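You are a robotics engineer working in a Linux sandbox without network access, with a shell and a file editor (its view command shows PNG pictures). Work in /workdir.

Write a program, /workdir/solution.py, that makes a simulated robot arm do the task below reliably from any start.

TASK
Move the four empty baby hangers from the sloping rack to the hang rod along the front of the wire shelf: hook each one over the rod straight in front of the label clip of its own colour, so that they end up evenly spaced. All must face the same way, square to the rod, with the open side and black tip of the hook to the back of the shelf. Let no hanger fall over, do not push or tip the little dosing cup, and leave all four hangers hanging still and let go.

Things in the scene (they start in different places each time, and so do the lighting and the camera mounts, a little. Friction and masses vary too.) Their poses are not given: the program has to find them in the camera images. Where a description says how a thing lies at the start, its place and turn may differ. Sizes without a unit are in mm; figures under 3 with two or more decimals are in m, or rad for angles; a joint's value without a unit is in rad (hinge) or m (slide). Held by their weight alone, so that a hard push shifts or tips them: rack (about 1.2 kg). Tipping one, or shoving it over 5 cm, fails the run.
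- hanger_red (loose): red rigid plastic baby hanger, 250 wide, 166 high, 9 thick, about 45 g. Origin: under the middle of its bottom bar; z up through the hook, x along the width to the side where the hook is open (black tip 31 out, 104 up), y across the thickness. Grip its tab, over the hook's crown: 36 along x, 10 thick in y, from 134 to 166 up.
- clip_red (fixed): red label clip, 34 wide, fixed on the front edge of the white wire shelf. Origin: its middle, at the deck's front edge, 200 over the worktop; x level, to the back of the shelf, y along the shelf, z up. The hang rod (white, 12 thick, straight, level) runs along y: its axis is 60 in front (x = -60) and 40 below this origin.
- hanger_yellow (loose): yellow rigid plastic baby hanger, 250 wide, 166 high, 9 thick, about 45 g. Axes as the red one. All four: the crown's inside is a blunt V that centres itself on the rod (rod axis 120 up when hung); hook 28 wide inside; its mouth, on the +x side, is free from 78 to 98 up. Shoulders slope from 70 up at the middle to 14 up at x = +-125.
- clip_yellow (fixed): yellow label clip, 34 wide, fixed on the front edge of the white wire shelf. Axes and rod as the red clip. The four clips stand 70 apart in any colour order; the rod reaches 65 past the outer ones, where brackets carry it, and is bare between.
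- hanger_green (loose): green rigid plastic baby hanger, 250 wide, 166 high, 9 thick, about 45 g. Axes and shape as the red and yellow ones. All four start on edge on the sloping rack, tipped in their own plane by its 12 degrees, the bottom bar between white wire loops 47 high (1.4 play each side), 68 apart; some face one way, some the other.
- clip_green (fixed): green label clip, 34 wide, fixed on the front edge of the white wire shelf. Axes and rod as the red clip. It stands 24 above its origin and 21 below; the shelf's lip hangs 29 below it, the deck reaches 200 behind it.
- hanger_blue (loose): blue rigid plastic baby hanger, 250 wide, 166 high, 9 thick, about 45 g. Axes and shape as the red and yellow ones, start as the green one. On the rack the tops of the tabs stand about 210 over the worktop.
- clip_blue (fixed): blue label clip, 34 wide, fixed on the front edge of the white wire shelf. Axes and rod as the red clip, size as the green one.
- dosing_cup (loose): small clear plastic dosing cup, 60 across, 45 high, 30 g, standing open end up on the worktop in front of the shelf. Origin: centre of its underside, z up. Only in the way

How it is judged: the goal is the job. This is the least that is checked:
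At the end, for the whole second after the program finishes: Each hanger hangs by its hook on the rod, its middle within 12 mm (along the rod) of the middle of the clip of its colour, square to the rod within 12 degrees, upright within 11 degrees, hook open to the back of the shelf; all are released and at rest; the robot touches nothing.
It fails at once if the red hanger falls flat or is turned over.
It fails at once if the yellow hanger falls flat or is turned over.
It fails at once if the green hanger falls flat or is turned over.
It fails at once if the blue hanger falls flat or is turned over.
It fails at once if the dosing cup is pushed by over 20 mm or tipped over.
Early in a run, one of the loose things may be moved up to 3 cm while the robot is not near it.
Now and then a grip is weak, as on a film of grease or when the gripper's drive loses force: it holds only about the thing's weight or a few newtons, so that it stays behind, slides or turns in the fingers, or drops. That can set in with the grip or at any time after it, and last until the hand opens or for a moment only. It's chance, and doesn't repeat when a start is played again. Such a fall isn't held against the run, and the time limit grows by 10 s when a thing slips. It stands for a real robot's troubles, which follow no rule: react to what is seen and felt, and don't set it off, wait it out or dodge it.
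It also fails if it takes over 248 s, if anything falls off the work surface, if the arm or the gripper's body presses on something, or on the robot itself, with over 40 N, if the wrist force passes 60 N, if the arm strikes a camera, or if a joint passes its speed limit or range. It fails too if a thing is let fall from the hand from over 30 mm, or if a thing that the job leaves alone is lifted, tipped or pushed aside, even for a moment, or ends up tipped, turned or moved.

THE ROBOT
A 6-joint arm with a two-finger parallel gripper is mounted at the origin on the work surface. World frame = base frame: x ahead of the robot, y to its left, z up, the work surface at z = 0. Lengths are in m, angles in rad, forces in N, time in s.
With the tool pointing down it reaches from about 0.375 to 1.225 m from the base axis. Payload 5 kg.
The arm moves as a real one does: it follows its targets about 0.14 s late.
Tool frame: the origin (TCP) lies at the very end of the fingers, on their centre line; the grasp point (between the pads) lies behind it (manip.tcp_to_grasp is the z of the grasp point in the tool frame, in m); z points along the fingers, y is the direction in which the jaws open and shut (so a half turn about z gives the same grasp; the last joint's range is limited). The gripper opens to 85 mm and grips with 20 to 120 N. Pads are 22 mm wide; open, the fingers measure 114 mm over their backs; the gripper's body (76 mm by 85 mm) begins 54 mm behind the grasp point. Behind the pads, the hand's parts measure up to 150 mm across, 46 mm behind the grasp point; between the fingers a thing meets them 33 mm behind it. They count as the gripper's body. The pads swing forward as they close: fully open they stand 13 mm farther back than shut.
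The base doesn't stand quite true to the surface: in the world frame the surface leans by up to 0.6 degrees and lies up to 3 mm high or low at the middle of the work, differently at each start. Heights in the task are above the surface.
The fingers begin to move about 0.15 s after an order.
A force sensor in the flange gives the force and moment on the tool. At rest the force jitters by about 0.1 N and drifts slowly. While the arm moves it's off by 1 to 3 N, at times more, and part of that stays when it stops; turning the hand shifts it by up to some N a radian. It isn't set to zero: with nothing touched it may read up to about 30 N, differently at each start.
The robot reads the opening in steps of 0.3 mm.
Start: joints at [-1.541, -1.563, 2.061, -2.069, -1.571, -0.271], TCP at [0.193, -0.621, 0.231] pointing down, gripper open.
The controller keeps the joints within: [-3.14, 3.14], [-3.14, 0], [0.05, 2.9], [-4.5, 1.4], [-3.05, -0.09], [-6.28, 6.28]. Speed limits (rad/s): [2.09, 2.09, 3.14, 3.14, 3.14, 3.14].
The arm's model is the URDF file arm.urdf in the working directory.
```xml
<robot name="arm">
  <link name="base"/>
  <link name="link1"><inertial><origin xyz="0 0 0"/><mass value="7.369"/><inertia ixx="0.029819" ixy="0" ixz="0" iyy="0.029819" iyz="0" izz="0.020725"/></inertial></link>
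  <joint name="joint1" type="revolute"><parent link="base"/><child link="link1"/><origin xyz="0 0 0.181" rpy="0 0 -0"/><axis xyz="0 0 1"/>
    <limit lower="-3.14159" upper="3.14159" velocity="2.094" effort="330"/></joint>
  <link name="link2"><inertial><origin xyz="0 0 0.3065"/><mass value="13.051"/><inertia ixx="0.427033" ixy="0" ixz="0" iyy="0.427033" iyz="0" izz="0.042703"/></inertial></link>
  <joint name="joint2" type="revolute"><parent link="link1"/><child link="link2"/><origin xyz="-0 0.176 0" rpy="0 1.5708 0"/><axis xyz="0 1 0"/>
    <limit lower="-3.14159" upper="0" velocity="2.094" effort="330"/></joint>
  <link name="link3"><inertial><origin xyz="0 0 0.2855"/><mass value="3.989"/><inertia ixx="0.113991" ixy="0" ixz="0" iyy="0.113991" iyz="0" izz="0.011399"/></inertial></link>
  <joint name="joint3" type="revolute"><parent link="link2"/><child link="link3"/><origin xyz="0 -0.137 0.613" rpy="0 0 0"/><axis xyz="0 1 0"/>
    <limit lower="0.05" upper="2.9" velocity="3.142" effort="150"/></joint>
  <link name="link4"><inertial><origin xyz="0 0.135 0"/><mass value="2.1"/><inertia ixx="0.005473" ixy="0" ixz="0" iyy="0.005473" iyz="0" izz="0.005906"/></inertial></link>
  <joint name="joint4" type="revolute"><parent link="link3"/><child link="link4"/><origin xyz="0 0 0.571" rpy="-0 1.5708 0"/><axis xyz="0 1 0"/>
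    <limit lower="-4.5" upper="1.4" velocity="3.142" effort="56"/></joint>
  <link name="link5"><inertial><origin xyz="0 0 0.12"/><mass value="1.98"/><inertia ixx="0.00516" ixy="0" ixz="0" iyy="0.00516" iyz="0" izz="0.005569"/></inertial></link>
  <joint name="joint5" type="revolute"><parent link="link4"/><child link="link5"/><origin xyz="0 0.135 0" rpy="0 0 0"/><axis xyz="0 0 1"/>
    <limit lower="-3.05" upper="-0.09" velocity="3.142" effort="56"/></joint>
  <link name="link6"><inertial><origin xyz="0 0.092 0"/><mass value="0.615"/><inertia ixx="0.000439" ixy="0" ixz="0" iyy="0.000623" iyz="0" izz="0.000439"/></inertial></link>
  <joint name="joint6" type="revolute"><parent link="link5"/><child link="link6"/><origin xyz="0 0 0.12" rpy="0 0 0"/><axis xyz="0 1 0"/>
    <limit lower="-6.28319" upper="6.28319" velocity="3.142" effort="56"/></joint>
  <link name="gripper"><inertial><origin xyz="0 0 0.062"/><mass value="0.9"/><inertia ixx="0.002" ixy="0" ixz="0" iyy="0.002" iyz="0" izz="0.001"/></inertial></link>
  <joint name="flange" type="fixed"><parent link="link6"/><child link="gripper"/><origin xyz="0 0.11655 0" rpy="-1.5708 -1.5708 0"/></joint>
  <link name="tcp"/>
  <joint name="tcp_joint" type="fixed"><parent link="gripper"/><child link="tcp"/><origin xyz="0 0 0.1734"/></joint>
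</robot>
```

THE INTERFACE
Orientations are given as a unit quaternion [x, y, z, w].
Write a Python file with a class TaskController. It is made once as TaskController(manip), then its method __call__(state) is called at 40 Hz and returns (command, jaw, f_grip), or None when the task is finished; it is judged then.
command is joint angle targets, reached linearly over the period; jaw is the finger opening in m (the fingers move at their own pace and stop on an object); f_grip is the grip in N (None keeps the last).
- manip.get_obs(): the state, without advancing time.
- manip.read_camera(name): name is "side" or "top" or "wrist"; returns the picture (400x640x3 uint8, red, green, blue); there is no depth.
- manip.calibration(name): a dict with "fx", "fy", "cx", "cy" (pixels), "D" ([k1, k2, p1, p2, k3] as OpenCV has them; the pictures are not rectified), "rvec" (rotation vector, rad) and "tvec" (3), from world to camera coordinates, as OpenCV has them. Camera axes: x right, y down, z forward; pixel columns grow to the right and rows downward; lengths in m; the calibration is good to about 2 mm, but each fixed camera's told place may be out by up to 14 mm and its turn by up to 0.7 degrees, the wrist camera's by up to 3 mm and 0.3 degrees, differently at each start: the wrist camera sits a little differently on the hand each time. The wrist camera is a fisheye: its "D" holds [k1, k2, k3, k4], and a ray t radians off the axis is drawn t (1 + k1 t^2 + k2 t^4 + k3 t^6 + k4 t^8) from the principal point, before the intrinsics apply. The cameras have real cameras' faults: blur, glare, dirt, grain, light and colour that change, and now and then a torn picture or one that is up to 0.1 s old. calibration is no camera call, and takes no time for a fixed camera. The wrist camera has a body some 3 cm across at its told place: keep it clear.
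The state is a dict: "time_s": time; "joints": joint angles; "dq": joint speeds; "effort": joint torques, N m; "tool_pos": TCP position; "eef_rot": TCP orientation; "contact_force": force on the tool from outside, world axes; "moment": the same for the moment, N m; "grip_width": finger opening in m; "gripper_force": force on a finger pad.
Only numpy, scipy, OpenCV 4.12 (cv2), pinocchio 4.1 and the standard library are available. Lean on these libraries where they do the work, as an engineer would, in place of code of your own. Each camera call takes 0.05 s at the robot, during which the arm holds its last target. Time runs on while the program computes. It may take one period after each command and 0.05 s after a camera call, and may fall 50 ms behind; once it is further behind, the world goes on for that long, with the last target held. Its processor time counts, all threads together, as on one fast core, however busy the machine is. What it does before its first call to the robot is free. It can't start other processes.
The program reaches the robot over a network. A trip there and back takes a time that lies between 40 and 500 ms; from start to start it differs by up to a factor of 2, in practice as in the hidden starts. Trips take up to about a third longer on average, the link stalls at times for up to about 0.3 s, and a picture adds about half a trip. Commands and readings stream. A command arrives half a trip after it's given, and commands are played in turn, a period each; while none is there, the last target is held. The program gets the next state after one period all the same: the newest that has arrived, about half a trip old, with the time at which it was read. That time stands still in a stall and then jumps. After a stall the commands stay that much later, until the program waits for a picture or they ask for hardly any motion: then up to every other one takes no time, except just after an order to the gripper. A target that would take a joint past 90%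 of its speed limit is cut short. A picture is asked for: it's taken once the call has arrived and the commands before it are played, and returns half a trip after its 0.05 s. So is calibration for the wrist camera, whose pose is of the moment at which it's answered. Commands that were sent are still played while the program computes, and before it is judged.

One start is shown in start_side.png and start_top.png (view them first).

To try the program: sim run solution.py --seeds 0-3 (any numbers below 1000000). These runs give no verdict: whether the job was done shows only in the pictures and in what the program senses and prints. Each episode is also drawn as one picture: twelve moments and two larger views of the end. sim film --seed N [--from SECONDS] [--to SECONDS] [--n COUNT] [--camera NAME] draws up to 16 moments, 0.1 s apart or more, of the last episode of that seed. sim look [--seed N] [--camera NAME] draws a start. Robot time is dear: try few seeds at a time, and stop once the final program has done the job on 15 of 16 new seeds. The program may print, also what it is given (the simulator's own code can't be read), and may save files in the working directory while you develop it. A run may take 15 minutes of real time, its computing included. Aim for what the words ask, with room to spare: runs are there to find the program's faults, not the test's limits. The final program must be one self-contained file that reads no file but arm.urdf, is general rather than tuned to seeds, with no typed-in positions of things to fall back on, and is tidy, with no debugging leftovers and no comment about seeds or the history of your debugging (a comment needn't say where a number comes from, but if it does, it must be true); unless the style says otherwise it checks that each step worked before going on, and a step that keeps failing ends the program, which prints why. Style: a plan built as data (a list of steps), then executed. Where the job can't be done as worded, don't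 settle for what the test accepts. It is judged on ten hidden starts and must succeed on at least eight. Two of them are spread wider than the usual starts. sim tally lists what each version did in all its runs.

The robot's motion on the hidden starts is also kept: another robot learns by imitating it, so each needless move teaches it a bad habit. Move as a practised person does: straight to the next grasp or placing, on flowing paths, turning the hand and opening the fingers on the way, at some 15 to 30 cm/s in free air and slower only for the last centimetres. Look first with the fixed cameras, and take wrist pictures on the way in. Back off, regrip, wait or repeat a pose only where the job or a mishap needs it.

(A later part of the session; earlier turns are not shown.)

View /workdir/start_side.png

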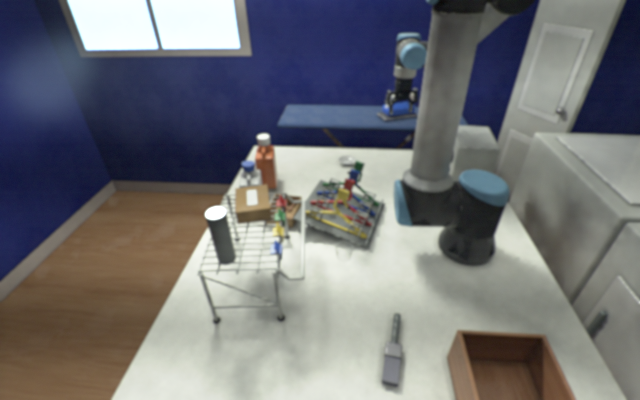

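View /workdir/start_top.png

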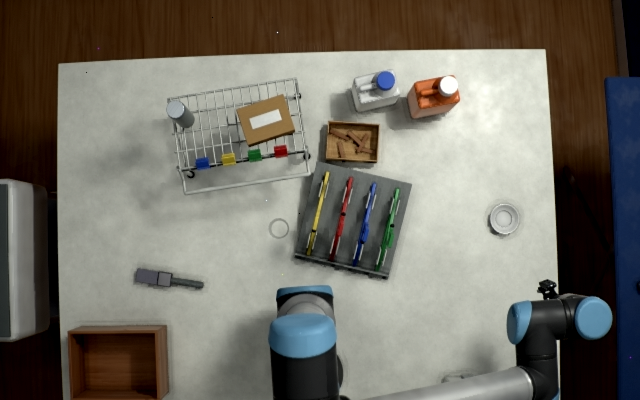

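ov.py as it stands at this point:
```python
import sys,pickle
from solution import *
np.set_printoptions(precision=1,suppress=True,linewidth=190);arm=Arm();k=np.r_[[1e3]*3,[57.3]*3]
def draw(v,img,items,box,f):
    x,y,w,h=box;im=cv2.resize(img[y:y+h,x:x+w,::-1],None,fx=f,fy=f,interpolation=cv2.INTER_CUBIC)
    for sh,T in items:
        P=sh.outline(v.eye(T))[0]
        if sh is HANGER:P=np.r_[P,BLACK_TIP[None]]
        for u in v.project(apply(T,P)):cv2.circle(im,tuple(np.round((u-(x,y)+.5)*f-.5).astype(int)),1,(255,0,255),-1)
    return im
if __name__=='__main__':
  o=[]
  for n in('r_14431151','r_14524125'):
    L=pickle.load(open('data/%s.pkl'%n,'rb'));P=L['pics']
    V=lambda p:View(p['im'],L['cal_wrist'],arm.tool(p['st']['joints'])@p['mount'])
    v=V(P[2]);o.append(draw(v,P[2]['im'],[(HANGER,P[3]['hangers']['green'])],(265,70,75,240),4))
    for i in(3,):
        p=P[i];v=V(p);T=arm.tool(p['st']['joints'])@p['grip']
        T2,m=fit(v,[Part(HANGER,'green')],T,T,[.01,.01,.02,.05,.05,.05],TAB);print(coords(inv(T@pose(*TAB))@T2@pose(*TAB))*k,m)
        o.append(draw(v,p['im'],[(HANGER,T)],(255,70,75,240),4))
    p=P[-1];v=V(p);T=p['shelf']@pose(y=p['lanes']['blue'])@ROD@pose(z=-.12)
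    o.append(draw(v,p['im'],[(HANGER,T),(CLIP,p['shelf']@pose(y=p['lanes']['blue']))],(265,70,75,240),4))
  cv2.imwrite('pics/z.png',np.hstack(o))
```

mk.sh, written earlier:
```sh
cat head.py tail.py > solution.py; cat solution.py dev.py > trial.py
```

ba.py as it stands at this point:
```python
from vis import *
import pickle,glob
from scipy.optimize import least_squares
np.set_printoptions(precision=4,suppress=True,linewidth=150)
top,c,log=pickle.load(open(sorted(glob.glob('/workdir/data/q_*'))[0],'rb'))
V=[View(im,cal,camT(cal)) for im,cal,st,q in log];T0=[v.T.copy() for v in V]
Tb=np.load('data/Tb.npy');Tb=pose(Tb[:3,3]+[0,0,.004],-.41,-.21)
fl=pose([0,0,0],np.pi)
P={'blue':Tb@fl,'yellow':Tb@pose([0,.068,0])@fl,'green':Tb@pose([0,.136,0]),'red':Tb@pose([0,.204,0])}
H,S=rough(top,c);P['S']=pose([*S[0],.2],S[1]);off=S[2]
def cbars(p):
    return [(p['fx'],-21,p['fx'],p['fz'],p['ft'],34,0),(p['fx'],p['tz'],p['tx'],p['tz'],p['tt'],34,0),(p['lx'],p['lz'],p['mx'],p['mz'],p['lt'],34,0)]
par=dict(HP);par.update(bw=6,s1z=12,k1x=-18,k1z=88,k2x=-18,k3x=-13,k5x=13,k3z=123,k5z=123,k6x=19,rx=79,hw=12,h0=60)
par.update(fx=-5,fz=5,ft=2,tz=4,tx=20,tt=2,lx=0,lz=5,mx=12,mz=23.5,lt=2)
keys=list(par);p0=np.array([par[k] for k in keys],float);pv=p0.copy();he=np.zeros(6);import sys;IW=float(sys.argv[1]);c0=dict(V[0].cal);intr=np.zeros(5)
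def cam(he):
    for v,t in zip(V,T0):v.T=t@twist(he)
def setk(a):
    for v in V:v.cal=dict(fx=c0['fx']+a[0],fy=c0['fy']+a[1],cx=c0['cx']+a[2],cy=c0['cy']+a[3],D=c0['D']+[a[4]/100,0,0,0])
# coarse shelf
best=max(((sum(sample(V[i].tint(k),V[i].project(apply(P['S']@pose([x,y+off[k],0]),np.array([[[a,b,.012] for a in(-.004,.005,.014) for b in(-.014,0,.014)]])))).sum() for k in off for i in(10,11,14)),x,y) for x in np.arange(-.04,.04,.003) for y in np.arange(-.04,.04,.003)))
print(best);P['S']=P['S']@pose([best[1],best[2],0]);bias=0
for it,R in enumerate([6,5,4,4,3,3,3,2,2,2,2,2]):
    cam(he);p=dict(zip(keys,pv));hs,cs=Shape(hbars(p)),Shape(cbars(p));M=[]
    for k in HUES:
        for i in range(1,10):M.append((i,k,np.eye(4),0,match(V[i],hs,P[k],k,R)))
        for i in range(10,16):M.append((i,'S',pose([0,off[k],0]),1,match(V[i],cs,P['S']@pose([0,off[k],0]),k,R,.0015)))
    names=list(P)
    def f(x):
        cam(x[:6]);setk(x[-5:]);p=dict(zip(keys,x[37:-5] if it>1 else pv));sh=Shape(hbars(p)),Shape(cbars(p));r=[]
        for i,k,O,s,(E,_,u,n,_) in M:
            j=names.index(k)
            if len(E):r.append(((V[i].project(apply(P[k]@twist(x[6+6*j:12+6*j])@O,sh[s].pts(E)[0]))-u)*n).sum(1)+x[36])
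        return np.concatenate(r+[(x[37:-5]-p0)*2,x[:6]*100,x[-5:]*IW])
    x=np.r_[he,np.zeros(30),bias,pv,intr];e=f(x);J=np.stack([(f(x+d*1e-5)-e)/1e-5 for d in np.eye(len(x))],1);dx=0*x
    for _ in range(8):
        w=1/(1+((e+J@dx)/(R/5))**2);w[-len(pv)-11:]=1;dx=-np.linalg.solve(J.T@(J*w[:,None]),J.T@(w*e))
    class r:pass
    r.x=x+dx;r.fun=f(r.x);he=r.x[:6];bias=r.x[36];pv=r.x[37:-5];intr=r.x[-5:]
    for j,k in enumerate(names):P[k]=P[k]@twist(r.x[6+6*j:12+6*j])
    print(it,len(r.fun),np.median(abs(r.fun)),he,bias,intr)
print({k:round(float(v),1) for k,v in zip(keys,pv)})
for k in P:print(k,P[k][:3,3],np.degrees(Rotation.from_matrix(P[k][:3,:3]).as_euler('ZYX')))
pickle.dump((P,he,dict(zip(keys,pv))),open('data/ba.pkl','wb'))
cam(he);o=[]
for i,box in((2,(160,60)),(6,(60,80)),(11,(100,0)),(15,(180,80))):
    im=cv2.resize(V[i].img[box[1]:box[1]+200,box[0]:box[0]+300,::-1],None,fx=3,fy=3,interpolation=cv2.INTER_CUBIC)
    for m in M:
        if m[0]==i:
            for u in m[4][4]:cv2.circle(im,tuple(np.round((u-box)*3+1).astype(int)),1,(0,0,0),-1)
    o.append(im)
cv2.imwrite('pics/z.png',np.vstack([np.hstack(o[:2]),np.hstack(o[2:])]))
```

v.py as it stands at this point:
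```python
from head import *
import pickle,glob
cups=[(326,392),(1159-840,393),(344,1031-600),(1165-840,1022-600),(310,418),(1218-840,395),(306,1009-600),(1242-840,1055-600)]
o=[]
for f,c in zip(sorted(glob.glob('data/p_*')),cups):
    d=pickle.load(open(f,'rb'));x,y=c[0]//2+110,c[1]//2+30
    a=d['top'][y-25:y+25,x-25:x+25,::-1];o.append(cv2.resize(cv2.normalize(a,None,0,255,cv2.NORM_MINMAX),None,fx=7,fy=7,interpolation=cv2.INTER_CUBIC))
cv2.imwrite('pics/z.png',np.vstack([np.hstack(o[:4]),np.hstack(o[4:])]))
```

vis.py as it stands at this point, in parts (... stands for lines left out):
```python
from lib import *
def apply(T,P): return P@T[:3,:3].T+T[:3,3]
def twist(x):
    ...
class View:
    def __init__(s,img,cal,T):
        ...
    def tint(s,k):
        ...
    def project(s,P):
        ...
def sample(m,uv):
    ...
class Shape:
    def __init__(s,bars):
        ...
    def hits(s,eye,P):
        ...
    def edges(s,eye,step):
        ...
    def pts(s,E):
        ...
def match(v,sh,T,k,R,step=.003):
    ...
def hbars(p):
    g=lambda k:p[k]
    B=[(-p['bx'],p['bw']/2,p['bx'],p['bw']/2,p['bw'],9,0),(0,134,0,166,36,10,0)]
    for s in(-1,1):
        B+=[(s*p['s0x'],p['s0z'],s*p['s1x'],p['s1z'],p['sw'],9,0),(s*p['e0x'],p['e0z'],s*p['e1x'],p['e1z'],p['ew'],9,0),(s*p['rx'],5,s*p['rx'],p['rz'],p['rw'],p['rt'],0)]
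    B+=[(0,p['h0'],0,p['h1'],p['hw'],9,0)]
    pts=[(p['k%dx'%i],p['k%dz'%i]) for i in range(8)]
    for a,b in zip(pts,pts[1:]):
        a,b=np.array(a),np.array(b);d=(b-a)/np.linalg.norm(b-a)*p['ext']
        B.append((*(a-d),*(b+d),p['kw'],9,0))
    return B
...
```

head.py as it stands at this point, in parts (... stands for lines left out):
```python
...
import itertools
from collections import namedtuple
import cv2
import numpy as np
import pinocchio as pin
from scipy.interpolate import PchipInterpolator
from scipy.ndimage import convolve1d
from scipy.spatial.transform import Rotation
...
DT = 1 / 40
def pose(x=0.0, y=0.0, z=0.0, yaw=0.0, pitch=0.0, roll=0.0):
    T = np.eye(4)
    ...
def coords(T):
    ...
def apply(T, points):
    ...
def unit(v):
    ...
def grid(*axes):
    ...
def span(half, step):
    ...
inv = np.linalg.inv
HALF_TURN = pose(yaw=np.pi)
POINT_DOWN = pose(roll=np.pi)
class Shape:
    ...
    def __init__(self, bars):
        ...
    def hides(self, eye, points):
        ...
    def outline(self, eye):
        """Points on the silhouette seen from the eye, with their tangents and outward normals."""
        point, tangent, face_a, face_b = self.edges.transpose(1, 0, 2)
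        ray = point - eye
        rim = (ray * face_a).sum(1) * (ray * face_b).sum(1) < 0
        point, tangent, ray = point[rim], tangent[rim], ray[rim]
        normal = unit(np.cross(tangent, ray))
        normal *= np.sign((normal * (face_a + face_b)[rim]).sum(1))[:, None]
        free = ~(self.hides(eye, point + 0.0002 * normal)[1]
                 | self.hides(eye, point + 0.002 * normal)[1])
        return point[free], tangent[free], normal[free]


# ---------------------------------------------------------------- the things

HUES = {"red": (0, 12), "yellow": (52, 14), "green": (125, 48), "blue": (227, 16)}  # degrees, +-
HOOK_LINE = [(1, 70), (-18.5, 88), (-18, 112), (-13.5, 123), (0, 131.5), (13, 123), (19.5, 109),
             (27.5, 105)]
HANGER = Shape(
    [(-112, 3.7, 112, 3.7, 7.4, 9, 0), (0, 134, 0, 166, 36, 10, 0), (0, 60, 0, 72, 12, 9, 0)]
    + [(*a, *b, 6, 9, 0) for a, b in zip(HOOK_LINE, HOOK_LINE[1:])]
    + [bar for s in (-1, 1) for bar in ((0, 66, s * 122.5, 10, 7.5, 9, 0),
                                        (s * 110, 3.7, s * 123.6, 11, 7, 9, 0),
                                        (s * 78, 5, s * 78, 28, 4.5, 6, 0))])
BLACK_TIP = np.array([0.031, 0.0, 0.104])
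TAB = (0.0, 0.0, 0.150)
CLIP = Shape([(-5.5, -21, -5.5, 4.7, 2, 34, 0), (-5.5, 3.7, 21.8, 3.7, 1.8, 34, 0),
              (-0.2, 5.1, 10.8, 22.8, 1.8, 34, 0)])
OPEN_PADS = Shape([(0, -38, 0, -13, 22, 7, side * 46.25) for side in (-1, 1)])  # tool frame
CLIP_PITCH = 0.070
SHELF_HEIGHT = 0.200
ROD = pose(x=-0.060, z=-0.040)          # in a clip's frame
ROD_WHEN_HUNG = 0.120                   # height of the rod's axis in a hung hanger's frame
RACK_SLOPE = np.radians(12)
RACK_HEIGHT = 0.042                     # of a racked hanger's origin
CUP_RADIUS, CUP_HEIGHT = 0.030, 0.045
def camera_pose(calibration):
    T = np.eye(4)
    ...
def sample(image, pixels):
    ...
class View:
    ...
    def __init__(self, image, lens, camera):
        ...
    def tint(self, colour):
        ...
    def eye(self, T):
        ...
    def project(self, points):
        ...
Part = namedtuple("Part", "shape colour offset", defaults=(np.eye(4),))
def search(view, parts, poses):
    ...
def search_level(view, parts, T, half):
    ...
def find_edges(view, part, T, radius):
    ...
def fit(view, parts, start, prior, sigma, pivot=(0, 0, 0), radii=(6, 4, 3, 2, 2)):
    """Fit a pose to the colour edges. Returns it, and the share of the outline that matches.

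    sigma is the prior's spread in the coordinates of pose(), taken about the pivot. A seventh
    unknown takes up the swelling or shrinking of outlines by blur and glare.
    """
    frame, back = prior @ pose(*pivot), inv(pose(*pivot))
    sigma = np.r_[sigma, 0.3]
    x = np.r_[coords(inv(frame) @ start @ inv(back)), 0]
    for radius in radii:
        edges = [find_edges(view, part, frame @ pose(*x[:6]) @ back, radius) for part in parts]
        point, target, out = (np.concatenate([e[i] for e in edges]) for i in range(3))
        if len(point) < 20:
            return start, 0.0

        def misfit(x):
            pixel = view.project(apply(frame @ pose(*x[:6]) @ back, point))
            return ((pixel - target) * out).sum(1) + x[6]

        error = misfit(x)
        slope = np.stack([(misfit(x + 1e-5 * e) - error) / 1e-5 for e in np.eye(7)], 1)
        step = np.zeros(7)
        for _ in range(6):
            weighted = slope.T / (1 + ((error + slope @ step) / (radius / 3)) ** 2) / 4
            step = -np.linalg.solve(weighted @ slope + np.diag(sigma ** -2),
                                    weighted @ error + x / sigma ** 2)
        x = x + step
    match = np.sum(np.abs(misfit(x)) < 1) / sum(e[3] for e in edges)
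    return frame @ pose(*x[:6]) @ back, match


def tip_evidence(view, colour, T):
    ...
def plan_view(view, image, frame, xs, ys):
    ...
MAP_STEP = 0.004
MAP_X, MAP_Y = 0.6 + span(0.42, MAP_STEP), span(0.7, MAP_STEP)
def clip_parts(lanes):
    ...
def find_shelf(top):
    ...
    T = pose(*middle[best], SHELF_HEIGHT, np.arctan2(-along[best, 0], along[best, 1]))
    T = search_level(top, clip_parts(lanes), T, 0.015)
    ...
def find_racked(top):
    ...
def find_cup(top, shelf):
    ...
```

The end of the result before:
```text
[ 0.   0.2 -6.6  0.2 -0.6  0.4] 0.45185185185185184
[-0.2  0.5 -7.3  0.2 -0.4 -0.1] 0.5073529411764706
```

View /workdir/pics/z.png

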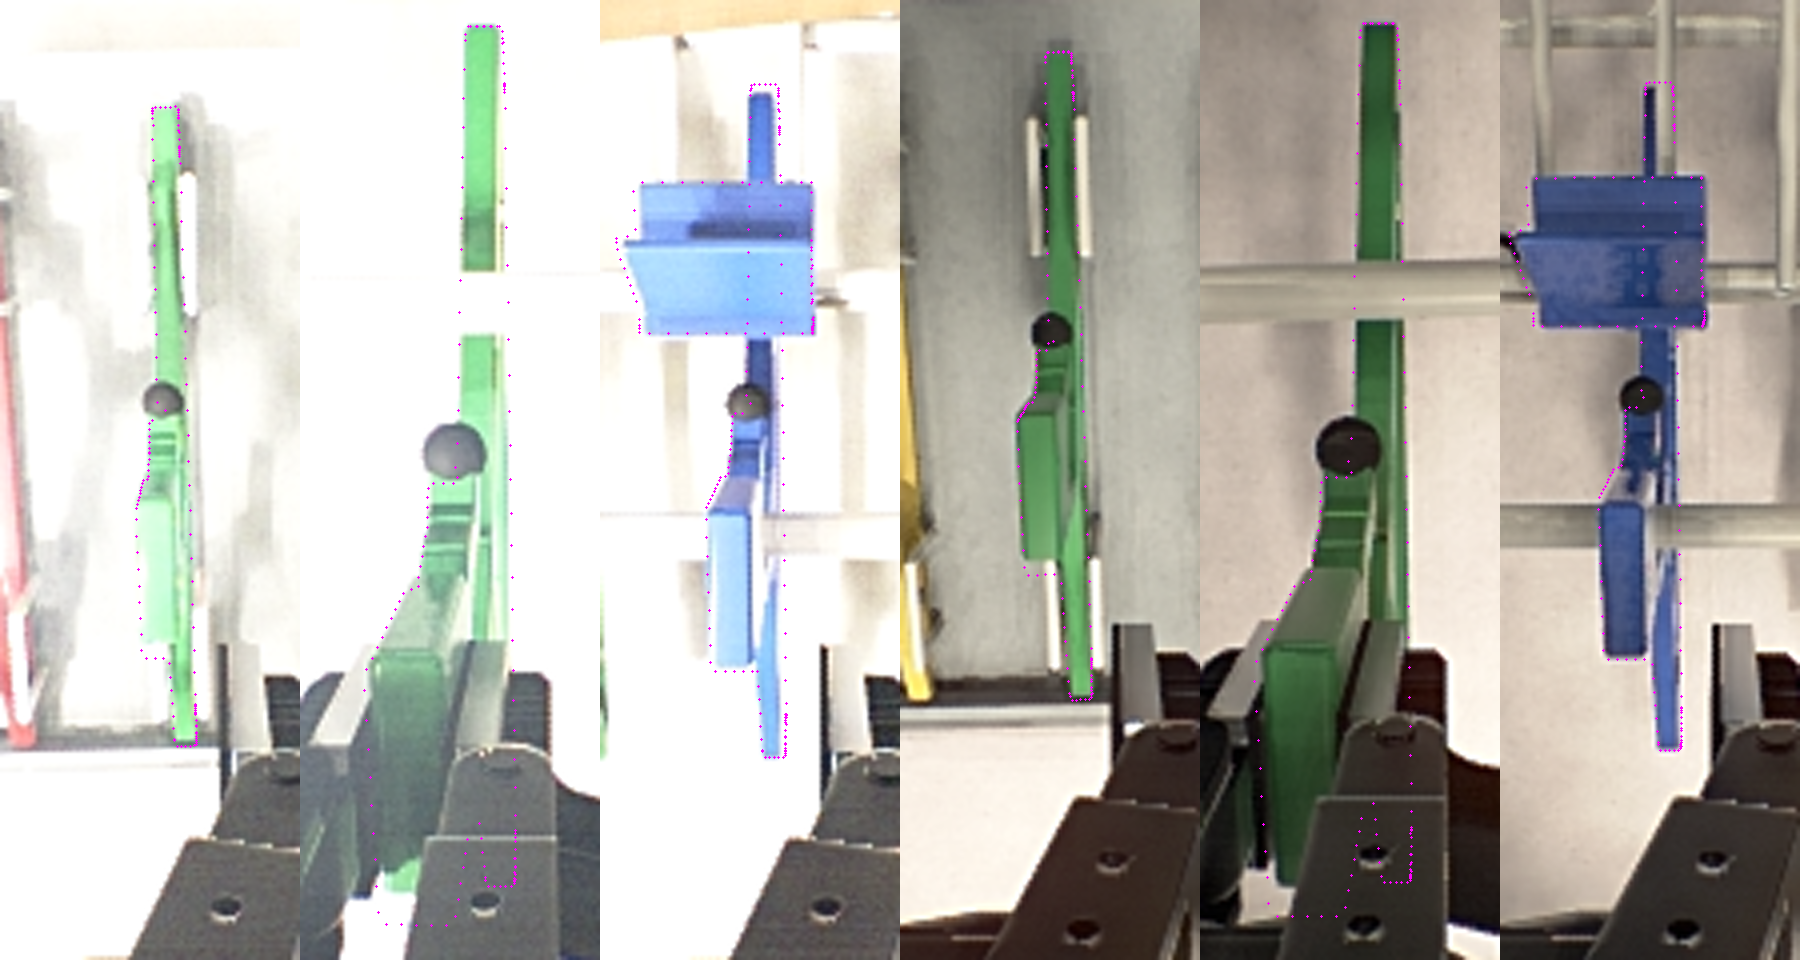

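```bash
cd /workdir; export OMP_NUM_THREADS=1 OPENBLAS_NUM_THREADS=1; cat > v.py <<'E'
from ov import *
import glob
from scipy.optimize import least_squares
top,c,log=pickle.load(open(sorted(glob.glob('/workdir/data/q_*'))[0],'rb'))
P,he,p=pickle.load(open('data/ba.pkl','rb'))
import vis
V=[View(im,cal,camera_pose(cal)@vis.twist(he)) for im,cal,st,q in log]
def tipc(v,u):
    for _ in range(3):
        g=grid(span(5,.5),span(5,.5))+u;val=sample(v.value,g);w=np.clip(val.min()+.15-val,0,.08)*(sample(v.saturation,g)<.4);u=(g*w[...,None]).sum((0,1))/w.sum()
    return u
for c,idx in(('red',[4,5,6,7,8,9]),('green',[4,5,6,7,8,9]),('blue',[1,2,3,7,8,9])):
    X=apply(P[c],BLACK_TIP);U=[tipc(V[i],V[i].project(X)) for i in idx]
    r=least_squares(lambda X:np.concatenate([V[i].project(X)-u for i,u in zip(idx,U)]),X);print(c,apply(inv(P[c]),r.x)*1e3,r.fun)
o=[draw(V[i],log[i][0],[(HANGER,P[c]) for c in cs],b,6) for i,cs,b in((2,['blue'],(220,140,150,130)),(6,['red','green'],(50,150,150,130)),(8,['blue','yellow'],(340,130,150,130)),(3,['blue'],(150,50,150,130)))]
cv2.imwrite('pics/z.png',np.vstack([np.hstack(o[:2]),np.hstack(o[2:])]))
E
python3 v.py
```

View /workdir/pics/z.png

```text
red [ 32.  -2. 103.] [-0.1 -0.3  0.2 -0.  -0.1 -0.1  0.   0.1 -0.3  0.2  0.3  0.2]
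green [ 32.9  -2.5 103.6] [-0.1 -0.6  0.  -0.1 -0.2 -0.  -0.   0.2 -0.   0.4  0.2  0.1]
blue [ 32.1   0.9 102.8] [ 0.2  0.3  0.2 -0.3  0.4  0.2  0.2 -0.2  0.1 -0.3 -0.1 -0.6]
```

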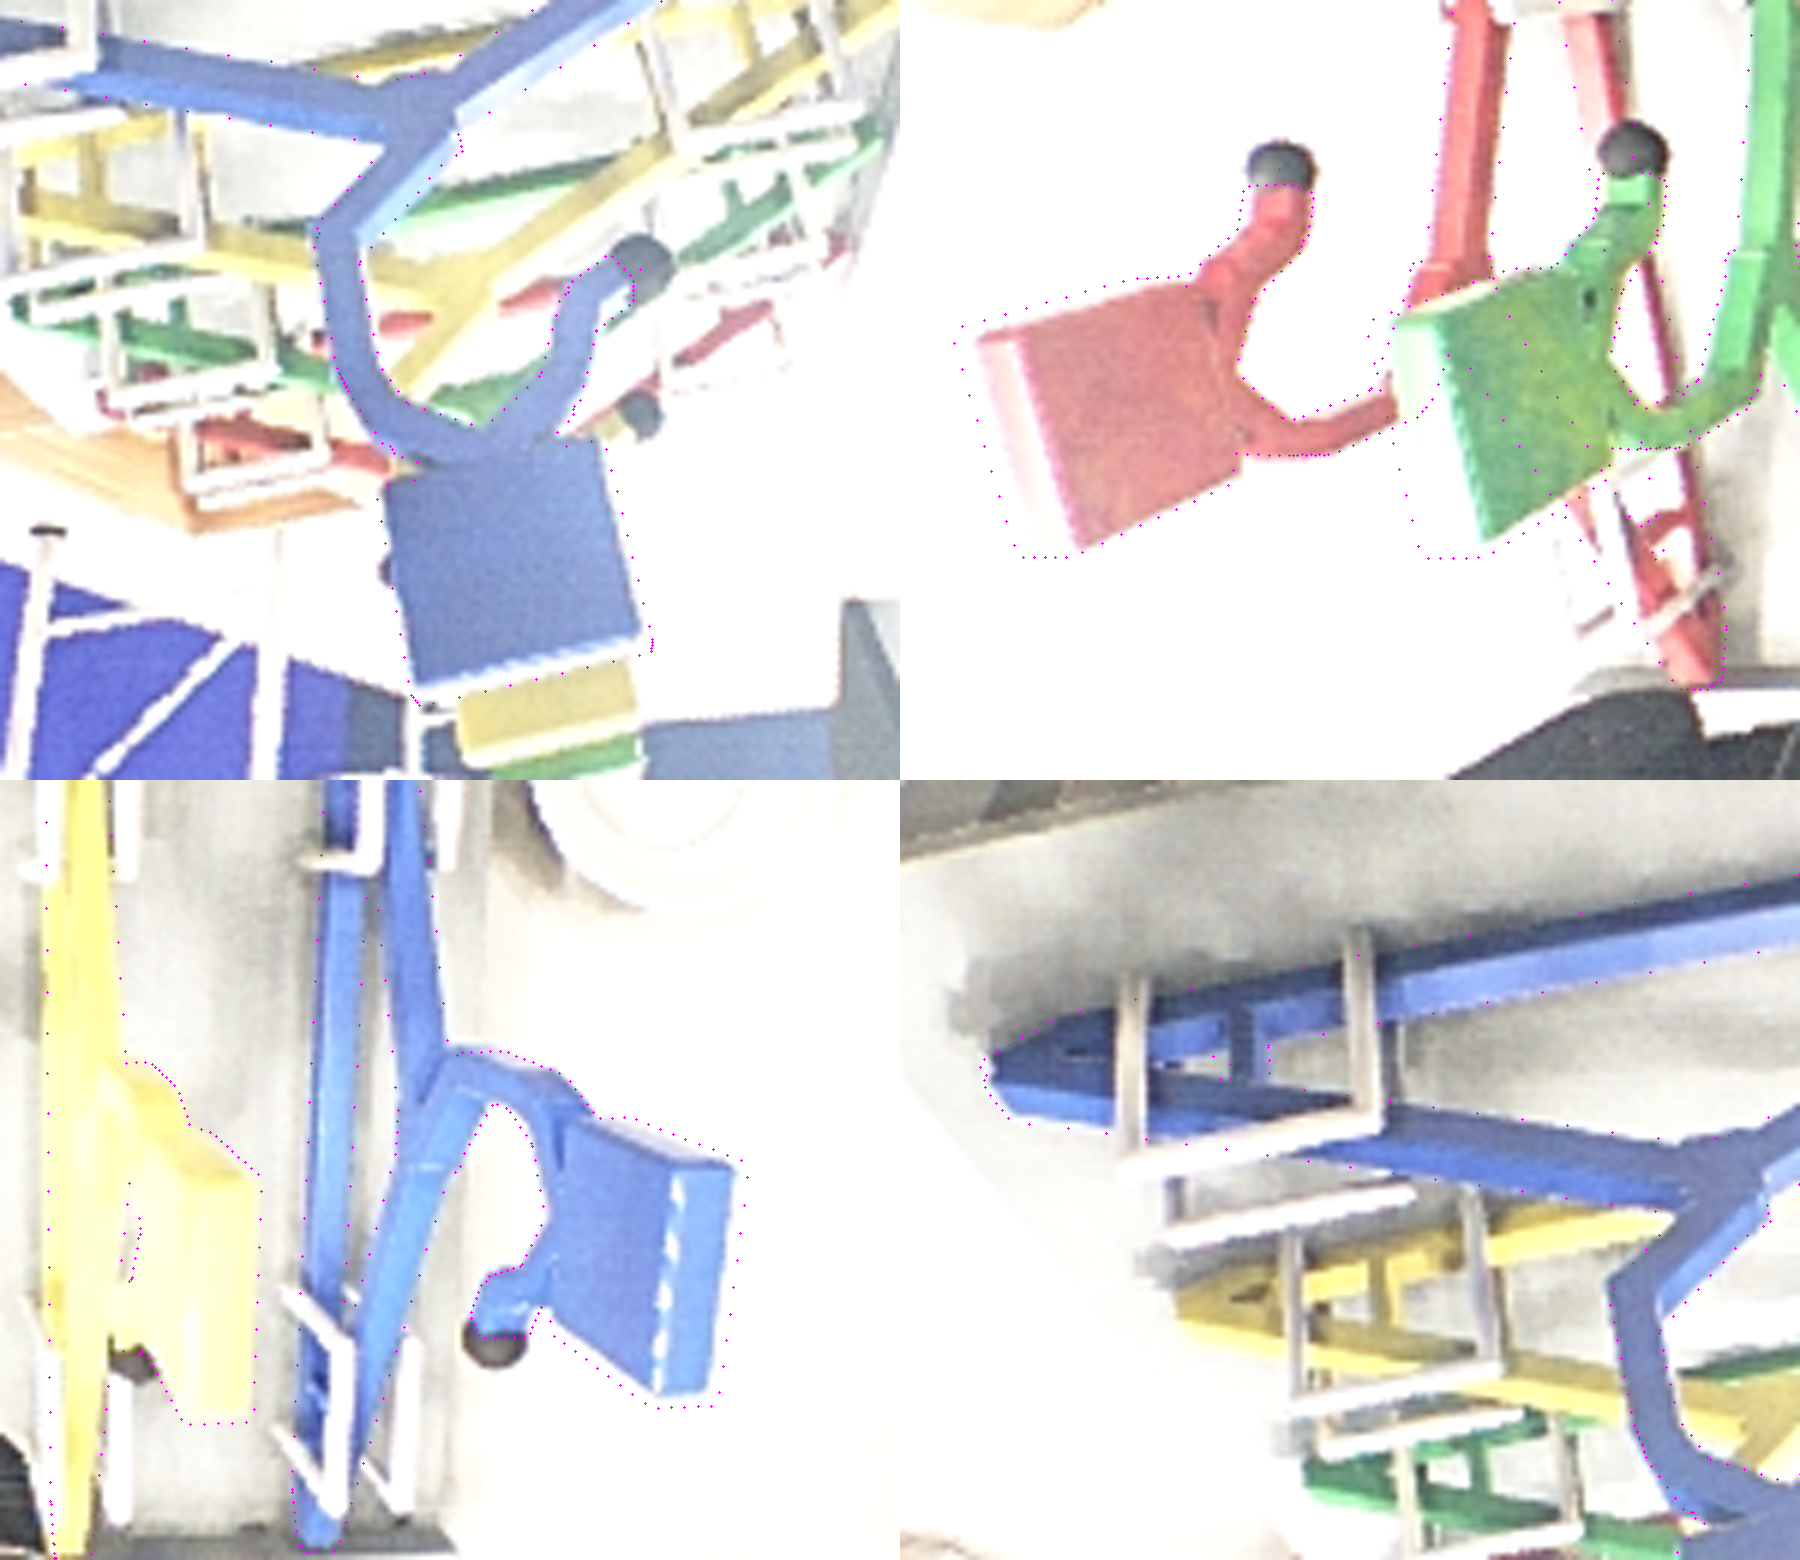

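```bash
cd /workdir; export OMP_NUM_THREADS=1 OPENBLAS_NUM_THREADS=1; sim run probe.py --seeds 4 | cut -c1-200; python3 - <<'E'
s=open('ba.py').read()
s=s.replace("q_*'))[0]","q_*'))[1]")
a=s.index("Tb=np.load");b=s.index("H,S=rough")
s=s[:a]+"""P={k:pose(v[:3],*v[3:]) for k,v in dict(red=[0.5174,-0.1077,0.0382,-0.1235,-0.2059,0.0026],yellow=[0.5075,-0.1748,0.0392,3.017,0.2088,-0.0049],green=[0.4988,-0.241,0.0397,-0.1233,-0.2093,0.0049],blue=[0.4903,-0.3119,0.0387,3.0149,0.2053,0.0133]).items()}
"""+s[b:]
s=s.replace("par.update(fx=-5","par.update(t0=134,t1=166,tw=35,tth=9.5,th=9,bz=3.5,kth=9)\npar.update(fx=-5").replace("p0)*2","p0)*.7").replace("[6,5,4,4,3,3,3,2,2,2,2,2]","[6,6,5,5,5,4,4,4,3,3,3,3,2,2,2,2,2]").replace("(R/5)","(R/3)").replace("k,R)))","k,R,.002)))")
s=s.replace("cam(he);o=[]","cam(he);o=[];np.save('data/cams.npy',[v.T for v in V])")
open('ba.py','w').write(s)
s=open('vis.py').read()
s=s.replace("p['bw']/2,p['bx'],p['bw']/2,p['bw'],9,0),(0,134,0,166,36,10,0)","p['bw']/2,p['bx'],p['bw']/2,p['bw'],9,0),(0,p['t0'],0,p['t1'],p['tw'],p['tth'],0)").replace(",9,0)",",p['th'],0)").replace("p['kw'],p['th']","p['kw'],p['kth']")
open('vis.py','w').write(s)
E
python3 ba.py 1000 | tail -9
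```

View /workdir/pics/z.png

```text
seed 4: ran (35.69 s, 0.06 s of it while the program computed)
  peaks (forces smoothed over 0.04 s; joint_speed as a share of its limit): {'wrist_N': 2.96, 'joint_speed': 0.65}
  printed:
    {'red': (array([ 0.49785583, -0.10590914]), np.float64(-0.15113892183642902)), 'yellow': (array([ 0.48689316, -0.17257765]), np.float64(-0.1574877217268961)), 'green': (array([ 0.48109581, -0.2413
seed 4 drawn, picture: /workdir/pics/film_15_4.png
1 run
14 17095 0.308323452342982 [ 0.0017  0.0035 -0.0027  0.0064 -0.0025  0.014 ] -0.10424565046535038 [-0.  0. -0.  0. -0.]
15 17074 0.30938100777826083 [ 0.0017  0.0035 -0.0027  0.0064 -0.0025  0.014 ] -0.10838963235865792 [-0.  0. -0.  0. -0.]
16 17128 0.3092905474372171 [ 0.0018  0.0035 -0.0027  0.0064 -0.0026  0.014 ] -0.1081263227911046 [-0.  0. -0.  0. -0.]
{'bx': 112.7, 'bw': 5.3, 's0x': -0.3, 's0z': 65.5, 's1x': 123.0, 's1z': 8.0, 'sw': 6.7, 'e0x': 113.6, 'e0z': 5.0, 'e1x': 122.1, 'e1z': 11.9, 'ew': 8.7, 'rx': 78.3, 'rz': 28.0, 'rw': 4.4, 'rt': 5.6, 'h0': 58.3, 'h1': 69.7, 'hw': 10.3, 'kw': 6.0, 'ext': 2.7, 'k0x': 1.6, 'k0z': 70.1, 'k1x': -18.0, 'k1z': 84.8, 'k2x': -17.6, 'k2z': 112.3, 'k3x': -14.6, 'k3z': 120.6, 'k4x': 0.3, 'k4z': 131.1, 'k5x': 14.0, 'k5z': 121.7, 'k6x': 20.2, 'k6z': 108.4, 'k7x': 25.8, 'k7z': 104.6, 't0': 132.3, 't1': 164.2, 'tw': 33.6, 'tth': 7.9, 'th': 9.6, 'bz': 3.5, 'kth': 7.1, 'fx': -5.0, 'fz': 3.7, 'ft': 2.4, 'tz': 3.8, 'tx': 22.4, 'tt': 0.6, 'lx': -1.4, 'lz': 2.4, 'mx': 11.0, 'mz': 22.7, 'lt': 2.0}
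red [ 0.5165 -0.1077  0.0455] [ -7.7319 -11.492    0.3169]
yellow [ 0.5074 -0.175   0.0456] [172.12    11.6726  -0.0027]
green [ 0.4979 -0.2427  0.0463] [ -7.8204 -11.5754   0.0692]
blue [ 0.4887 -0.3101  0.0462] [172.1226  11.5565   0.1174]
S [0.5627 0.1498 0.203 ] [ 0.319   0.1019 -0.1201]
```

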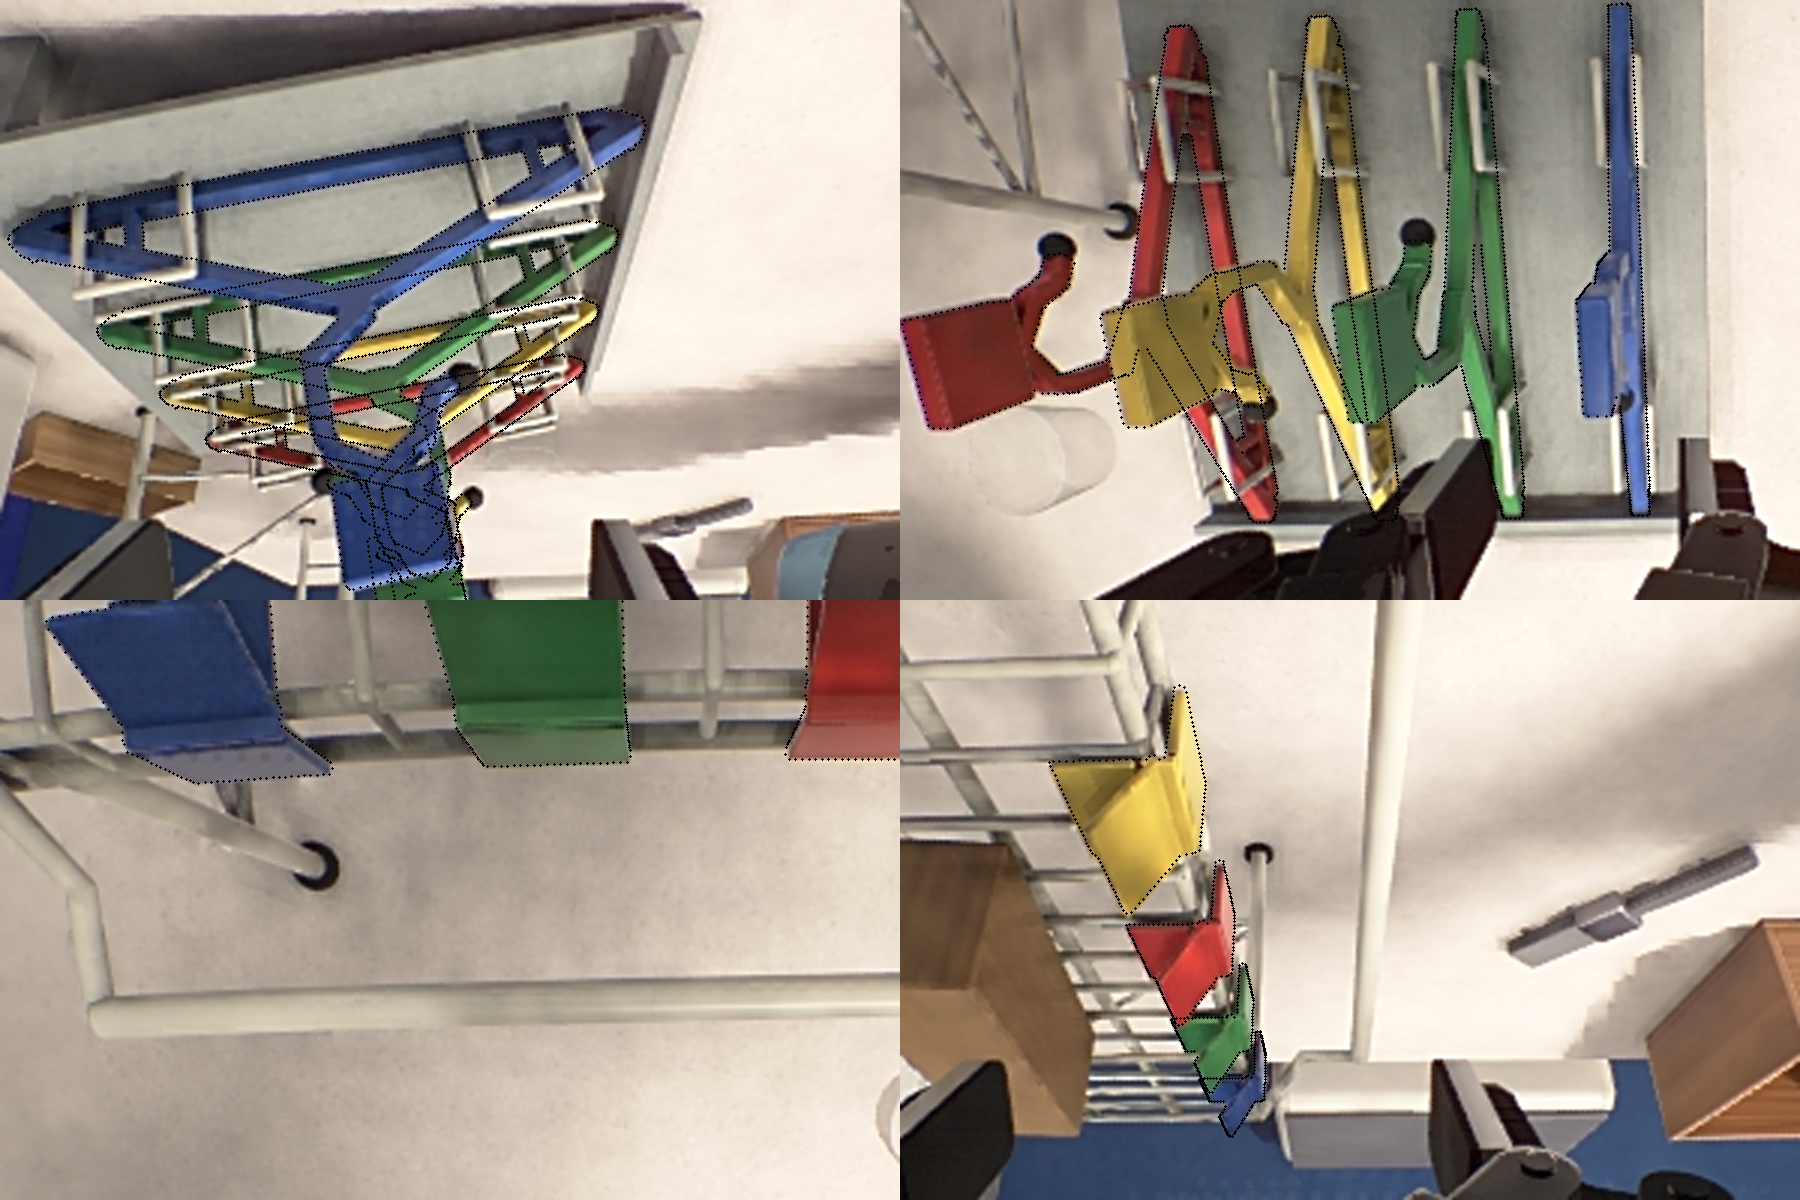

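```bash
cd /workdir; export OMP_NUM_THREADS=1 OPENBLAS_NUM_THREADS=1; cp data/ba.pkl data/ba4.pkl; cat > ba2.py <<'E'
from vis import *
import pickle,glob,sys
np.set_printoptions(precision=2,suppress=True,linewidth=150)
n=int(sys.argv[1]);JS=float(sys.argv[2]);IS=float(sys.argv[3])
top,c,log=pickle.load(open(sorted(glob.glob('/workdir/data/q_*'))[n],'rb'));arm=Arm()
P,he,p=pickle.load(open('data/ba4.pkl','rb'));H,S=rough(top,c);off=S[2]
if n==0:
    P={k:pose(v[:3],*np.radians(v[3:])) for k,v in dict(blue=[.3914,-.418,.043,157.3,11.9,0],yellow=[.4167,-.3562,.043,157.5,11.6,0],green=[.4436,-.2924,.043,-22.6,-11.9,0],red=[.4692,-.2301,.043,-22.5,-11.6,0],S=[.6658,.1491,.204,6.9,0,.3]).items()}
V=[View(im,cal,camT(cal)) for im,cal,st,q in log];M0=np.linalg.inv(arm.fk(log[0][2]['joints']))@V[0].T;c0=dict(V[0].cal)
def cbars(p):
    return [(p['fx'],-21,p['fx'],p['fz'],p['ft'],34,0),(p['fx'],p['tz'],p['tx'],p['tz'],p['tt'],34,0),(p['lx'],p['lz'],p['mx'],p['mz'],p['lt'],34,0)]
hs,cs=Shape(hbars(p)),Shape(cbars(p));names=list(P)
def cam(x):
    a=x[43:]
    for v,l in zip(V,log):
        v.T=arm.fk(l[2]['joints']+x[6:12])@M0@twist(x[:6]);v.cal=dict(fx=c0['fx']+a[0],fy=c0['fy']+a[1],cx=c0['cx']+a[2],cy=c0['cy']+a[3],D=c0['D']+[a[4]/100,0,0,0])
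x=np.zeros(48);x[11]=.013
sig=np.r_[[.002]*3,[.002]*3,1e-6,[JS]*4,.03,[1]*31,[IS]*5]/3
PP=lambda x,k:P[k]@twist(x[12+6*names.index(k):][:6])
for R in [6,5,4,4,3,3,3,2,2,2,2,2]:
    cam(x);M=[]
    for k in HUES:
        for i in range(1,10):M.append((i,k,np.eye(4),match(V[i],hs,PP(x,k),k,R)))
        for i in range(10,16):M.append((i,'S',pose([0,off[k],0]),match(V[i],cs,PP(x,'S')@pose([0,off[k],0]),k,R,.002)))
    def f(x):
        cam(x);return np.concatenate([((V[i].project(apply(PP(x,k)@O,m[1]))-m[2])*m[3]).sum(1)+x[42] for i,k,O,m in M if len(m[0])]+[x/sig])
    e=f(x);J=np.stack([(f(x+d*1e-5)-e)/1e-5 for d in np.eye(len(x))],1);dx=0*x
    for _ in range(8):
        w=1/(1+((e+J@dx)/(R/3))**2);w[-48:]=1;dx=-np.linalg.solve(J.T@(J*w[:,None]),J.T@(w*e))
    x=x+dx
e=f(x)[:-48];X=M0@twist(x[:6])
print(n,'cost',np.log1p((e*1.5)**2).mean().round(4),'mount',x[:6]*1e3,'tool dxyz',(X-M0)[:3,3]*1e3,'joints',x[6:12]*1e3,x[42:])
for k in('green','S'):T=PP(x,k);print('   ',k,T[:3,3]*1e3,np.degrees(Rotation.from_matrix(T[:3,:3]).as_euler('ZYX')))
pickle.dump(([v.T for v in V],{k:PP(x,k) for k in P}),open('data/ba2_%d.pkl'%n,'wb'))
E
for a in "0.02 5" "0.02 1e-4" "1e-6 1e-4"; do for n in 0 1; do python3 ba2.py $n $a & done; wait; echo; done
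```

```text
1 cost 0.4283 mount [ 0.4   2.63 -2.35  0.13 -0.18 -0.05] tool dxyz [-1.92  0.4  -2.96] joints [ 0.   -4.3   1.59 -2.39 -0.38 14.17] [-0.11  0.17  0.15 -0.41  1.02 -0.6 ]
    green [ 498.11 -243.     47.12] [ -7.79 -11.68  -0.17]
    S [562.62 150.09 204.14] [ 0.31  0.01 -0.06]
0 cost 0.5318 mount [-0.84  0.68 -1.07  0.1   0.72  0.3 ] tool dxyz [-0.38 -0.84 -1.21] joints [-0.   -4.68 -1.2   2.73 -0.07 12.86] [-0.24  0.35 -0.31 -1.2   1.85  0.46]
    green [ 443.14 -292.54   45.73] [-22.69 -12.03   0.06]
    S [664.78 148.77 207.39] [ 6.92 -1.13  0.34]

0 cost 0.5399 mount [-0.07 -0.39  0.03  3.19  2.31  0.7 ] tool dxyz [ 0.37 -0.07  0.13] joints [ 0.   -4.22 -0.85 -0.42 -0.64 13.7 ] [-0.24  0.   -0.   -0.    0.    0.  ]
    green [ 443.46 -293.13   45.08] [-22.76 -12.05   0.23]
    S [665.59 148.28 207.07] [ 6.86 -0.97  0.3 ]
1 cost 0.4332 mount [ 0.8   2.13 -2.36  2.63  0.09  0.  ] tool dxyz [-1.44  0.8  -2.84] joints [ 0.   -6.74  3.07 -3.51 -0.12 14.32] [-0.11 -0.    0.   -0.    0.   -0.  ]
    green [ 498.17 -242.65   47.55] [ -7.8  -11.75  -0.14]
    S [562.24 150.07 204.41] [ 0.28 -0.13 -0.11]

1 cost 0.4372 mount [ 0.63  2.24 -2.57  3.78  0.82  0.21] tool dxyz [-1.49  0.63 -3.06] joints [ 0.   -0.   -0.   -0.   -0.   14.08] [-0.11 -0.    0.   -0.    0.   -0.  ]
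    green [ 498.17 -242.35   46.  ] [ -7.83 -11.54   0.09]
    S [563.07 150.08 202.57] [ 0.33  0.22 -0.05]
0 cost 0.5414 mount [-0.26 -0.64 -0.14  3.53  2.82  0.86] tool dxyz [ 0.65 -0.26  0.03] joints [ 0.   -0.   -0.   -0.   -0.   12.86] [-0.25  0.   -0.   -0.    0.    0.  ]
    green [ 443.45 -291.97   43.3 ] [-22.75 -11.87   0.44]
    S [665.37 148.72 203.88] [ 6.9  -0.72  0.38]
```

```bash
cd /workdir; export OMP_NUM_THREADS=1 OPENBLAS_NUM_THREADS=1; python3 - <<'E'
s=open('head.py').read()
a=s.index("HOOK_LINE =");b=s.index("BLACK_TIP =")
s=s[:a]+'''HOOK_LINE = [(1.6, 70), (-18, 85), (-17.6, 112.3), (-14.6, 120.6), (0, 131.1), (14, 121.7),
             (20.2, 108.4), (26, 104.6)]
HANGER = Shape(
    [(-113, 2.7, 113, 2.7, 5.4, 9.4, 0), (0, 132.3, 0, 164.2, 33.6, 8, 0),
     (0, 58.3, 0, 69.7, 10.3, 9.4, 0)]
    + [(*a, *b, 6.2, 7.1, 0) for a, b in zip(HOOK_LINE, HOOK_LINE[1:])]
    + [bar for s in (-1, 1) for bar in ((0, 65.5, s * 123, 8, 6.7, 9.4, 0),
                                        (s * 113.6, 5, s * 122.1, 11.9, 8.7, 9.4, 0),
                                        (s * 78.3, 5, s * 78.3, 28, 4.4, 5.6, 0))])
'''+s[b:]
a=s.index("CLIP = Shape");b=s.index("OPEN_PADS")
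s=s[:a]+'''CLIP = Shape([(-5, -21, -5, 4.2, 2.2, 34, 0), (-5, 3.6, 22.3, 3.6, 1.2, 34, 0),
              (-1, 3, 11, 22.7, 2, 34, 0)])
'''+s[b:]
s=s.replace("(radius / 3)) ** 2) / 4","(radius / 3)) ** 2)")
open('head.py','w').write(s)
E
sh mk.sh; cat > v.py <<'E'
from ov import *
import glob
top,c,log=pickle.load(open(sorted(glob.glob('/workdir/data/q_*'))[1],'rb'))
C,P=pickle.load(open('data/ba2_1.pkl','rb'))
o=[]
for i in(10,11,13,14,15):
    v=View(log[i][0],log[i][1],C[i]);R=P['S']@ROD;eye=v.eye(R);d=unit(eye*[1,0,1]);n=np.cross(d,[0,1,0])
    ys=np.arange(-.15,.15,.001);ts=np.arange(-.015,.01501,.0001)
    X=ys[None,:,None]*np.array([0,1,0])+ts[:,None,None]*n
    im=sample(log[i][0],v.project(apply(R,X)))[...,::-1].copy();im[[90,210],::6]=(0,0,255);o.append(im);print(i,n*100)
a=np.hstack(o)
o=[]
for f in sorted(glob.glob('data/p_*'))[2:6]:
    d=pickle.load(open(f,'rb'));v=View(d['wrist'],d['wrist_cal'],camera_pose(d['wrist_cal']));T=arm.tool(d['st']['joints'])
    T2,m=fit(v,[Part(OPEN_PADS,'dark')],T,T,[.002,.002,.001,1e-4,1e-4,1e-4],radii=(8,6,4,3,2));print(coords(inv(T)@T2)*k,m)
    o.append(np.hstack([draw(v,d['wrist'],[(OPEN_PADS,T2)],b,5) for b in((150,230,75,80),(345,230,75,80))]))
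cv2.imwrite('pics/z.png',np.vstack([a,np.hstack(o[:2]),np.hstack(o[2:])]))
E
python3 v.py
```

View /workdir/pics/z.png

```text
10 [-100.     0.    -0.9]
11 [-100.     0.    -1.2]
13 [-91.2   0.  -41.1]
14 [-98.    0.   19.8]
15 [-99.3   0.   12.1]
[-0.6  1.  -1.9 -0.   0.   0. ] 0.34210526315789475
[-1.3 -2.3 -0.9  0.  -0.  -0. ] 0.4868421052631579
[ 2.   0.3 -0.7  0.  -0.  -0. ] 0.4473684210526316
[ 0.4 -0.3 -0.   0.  -0.  -0. ] 0.4473684210526316
```

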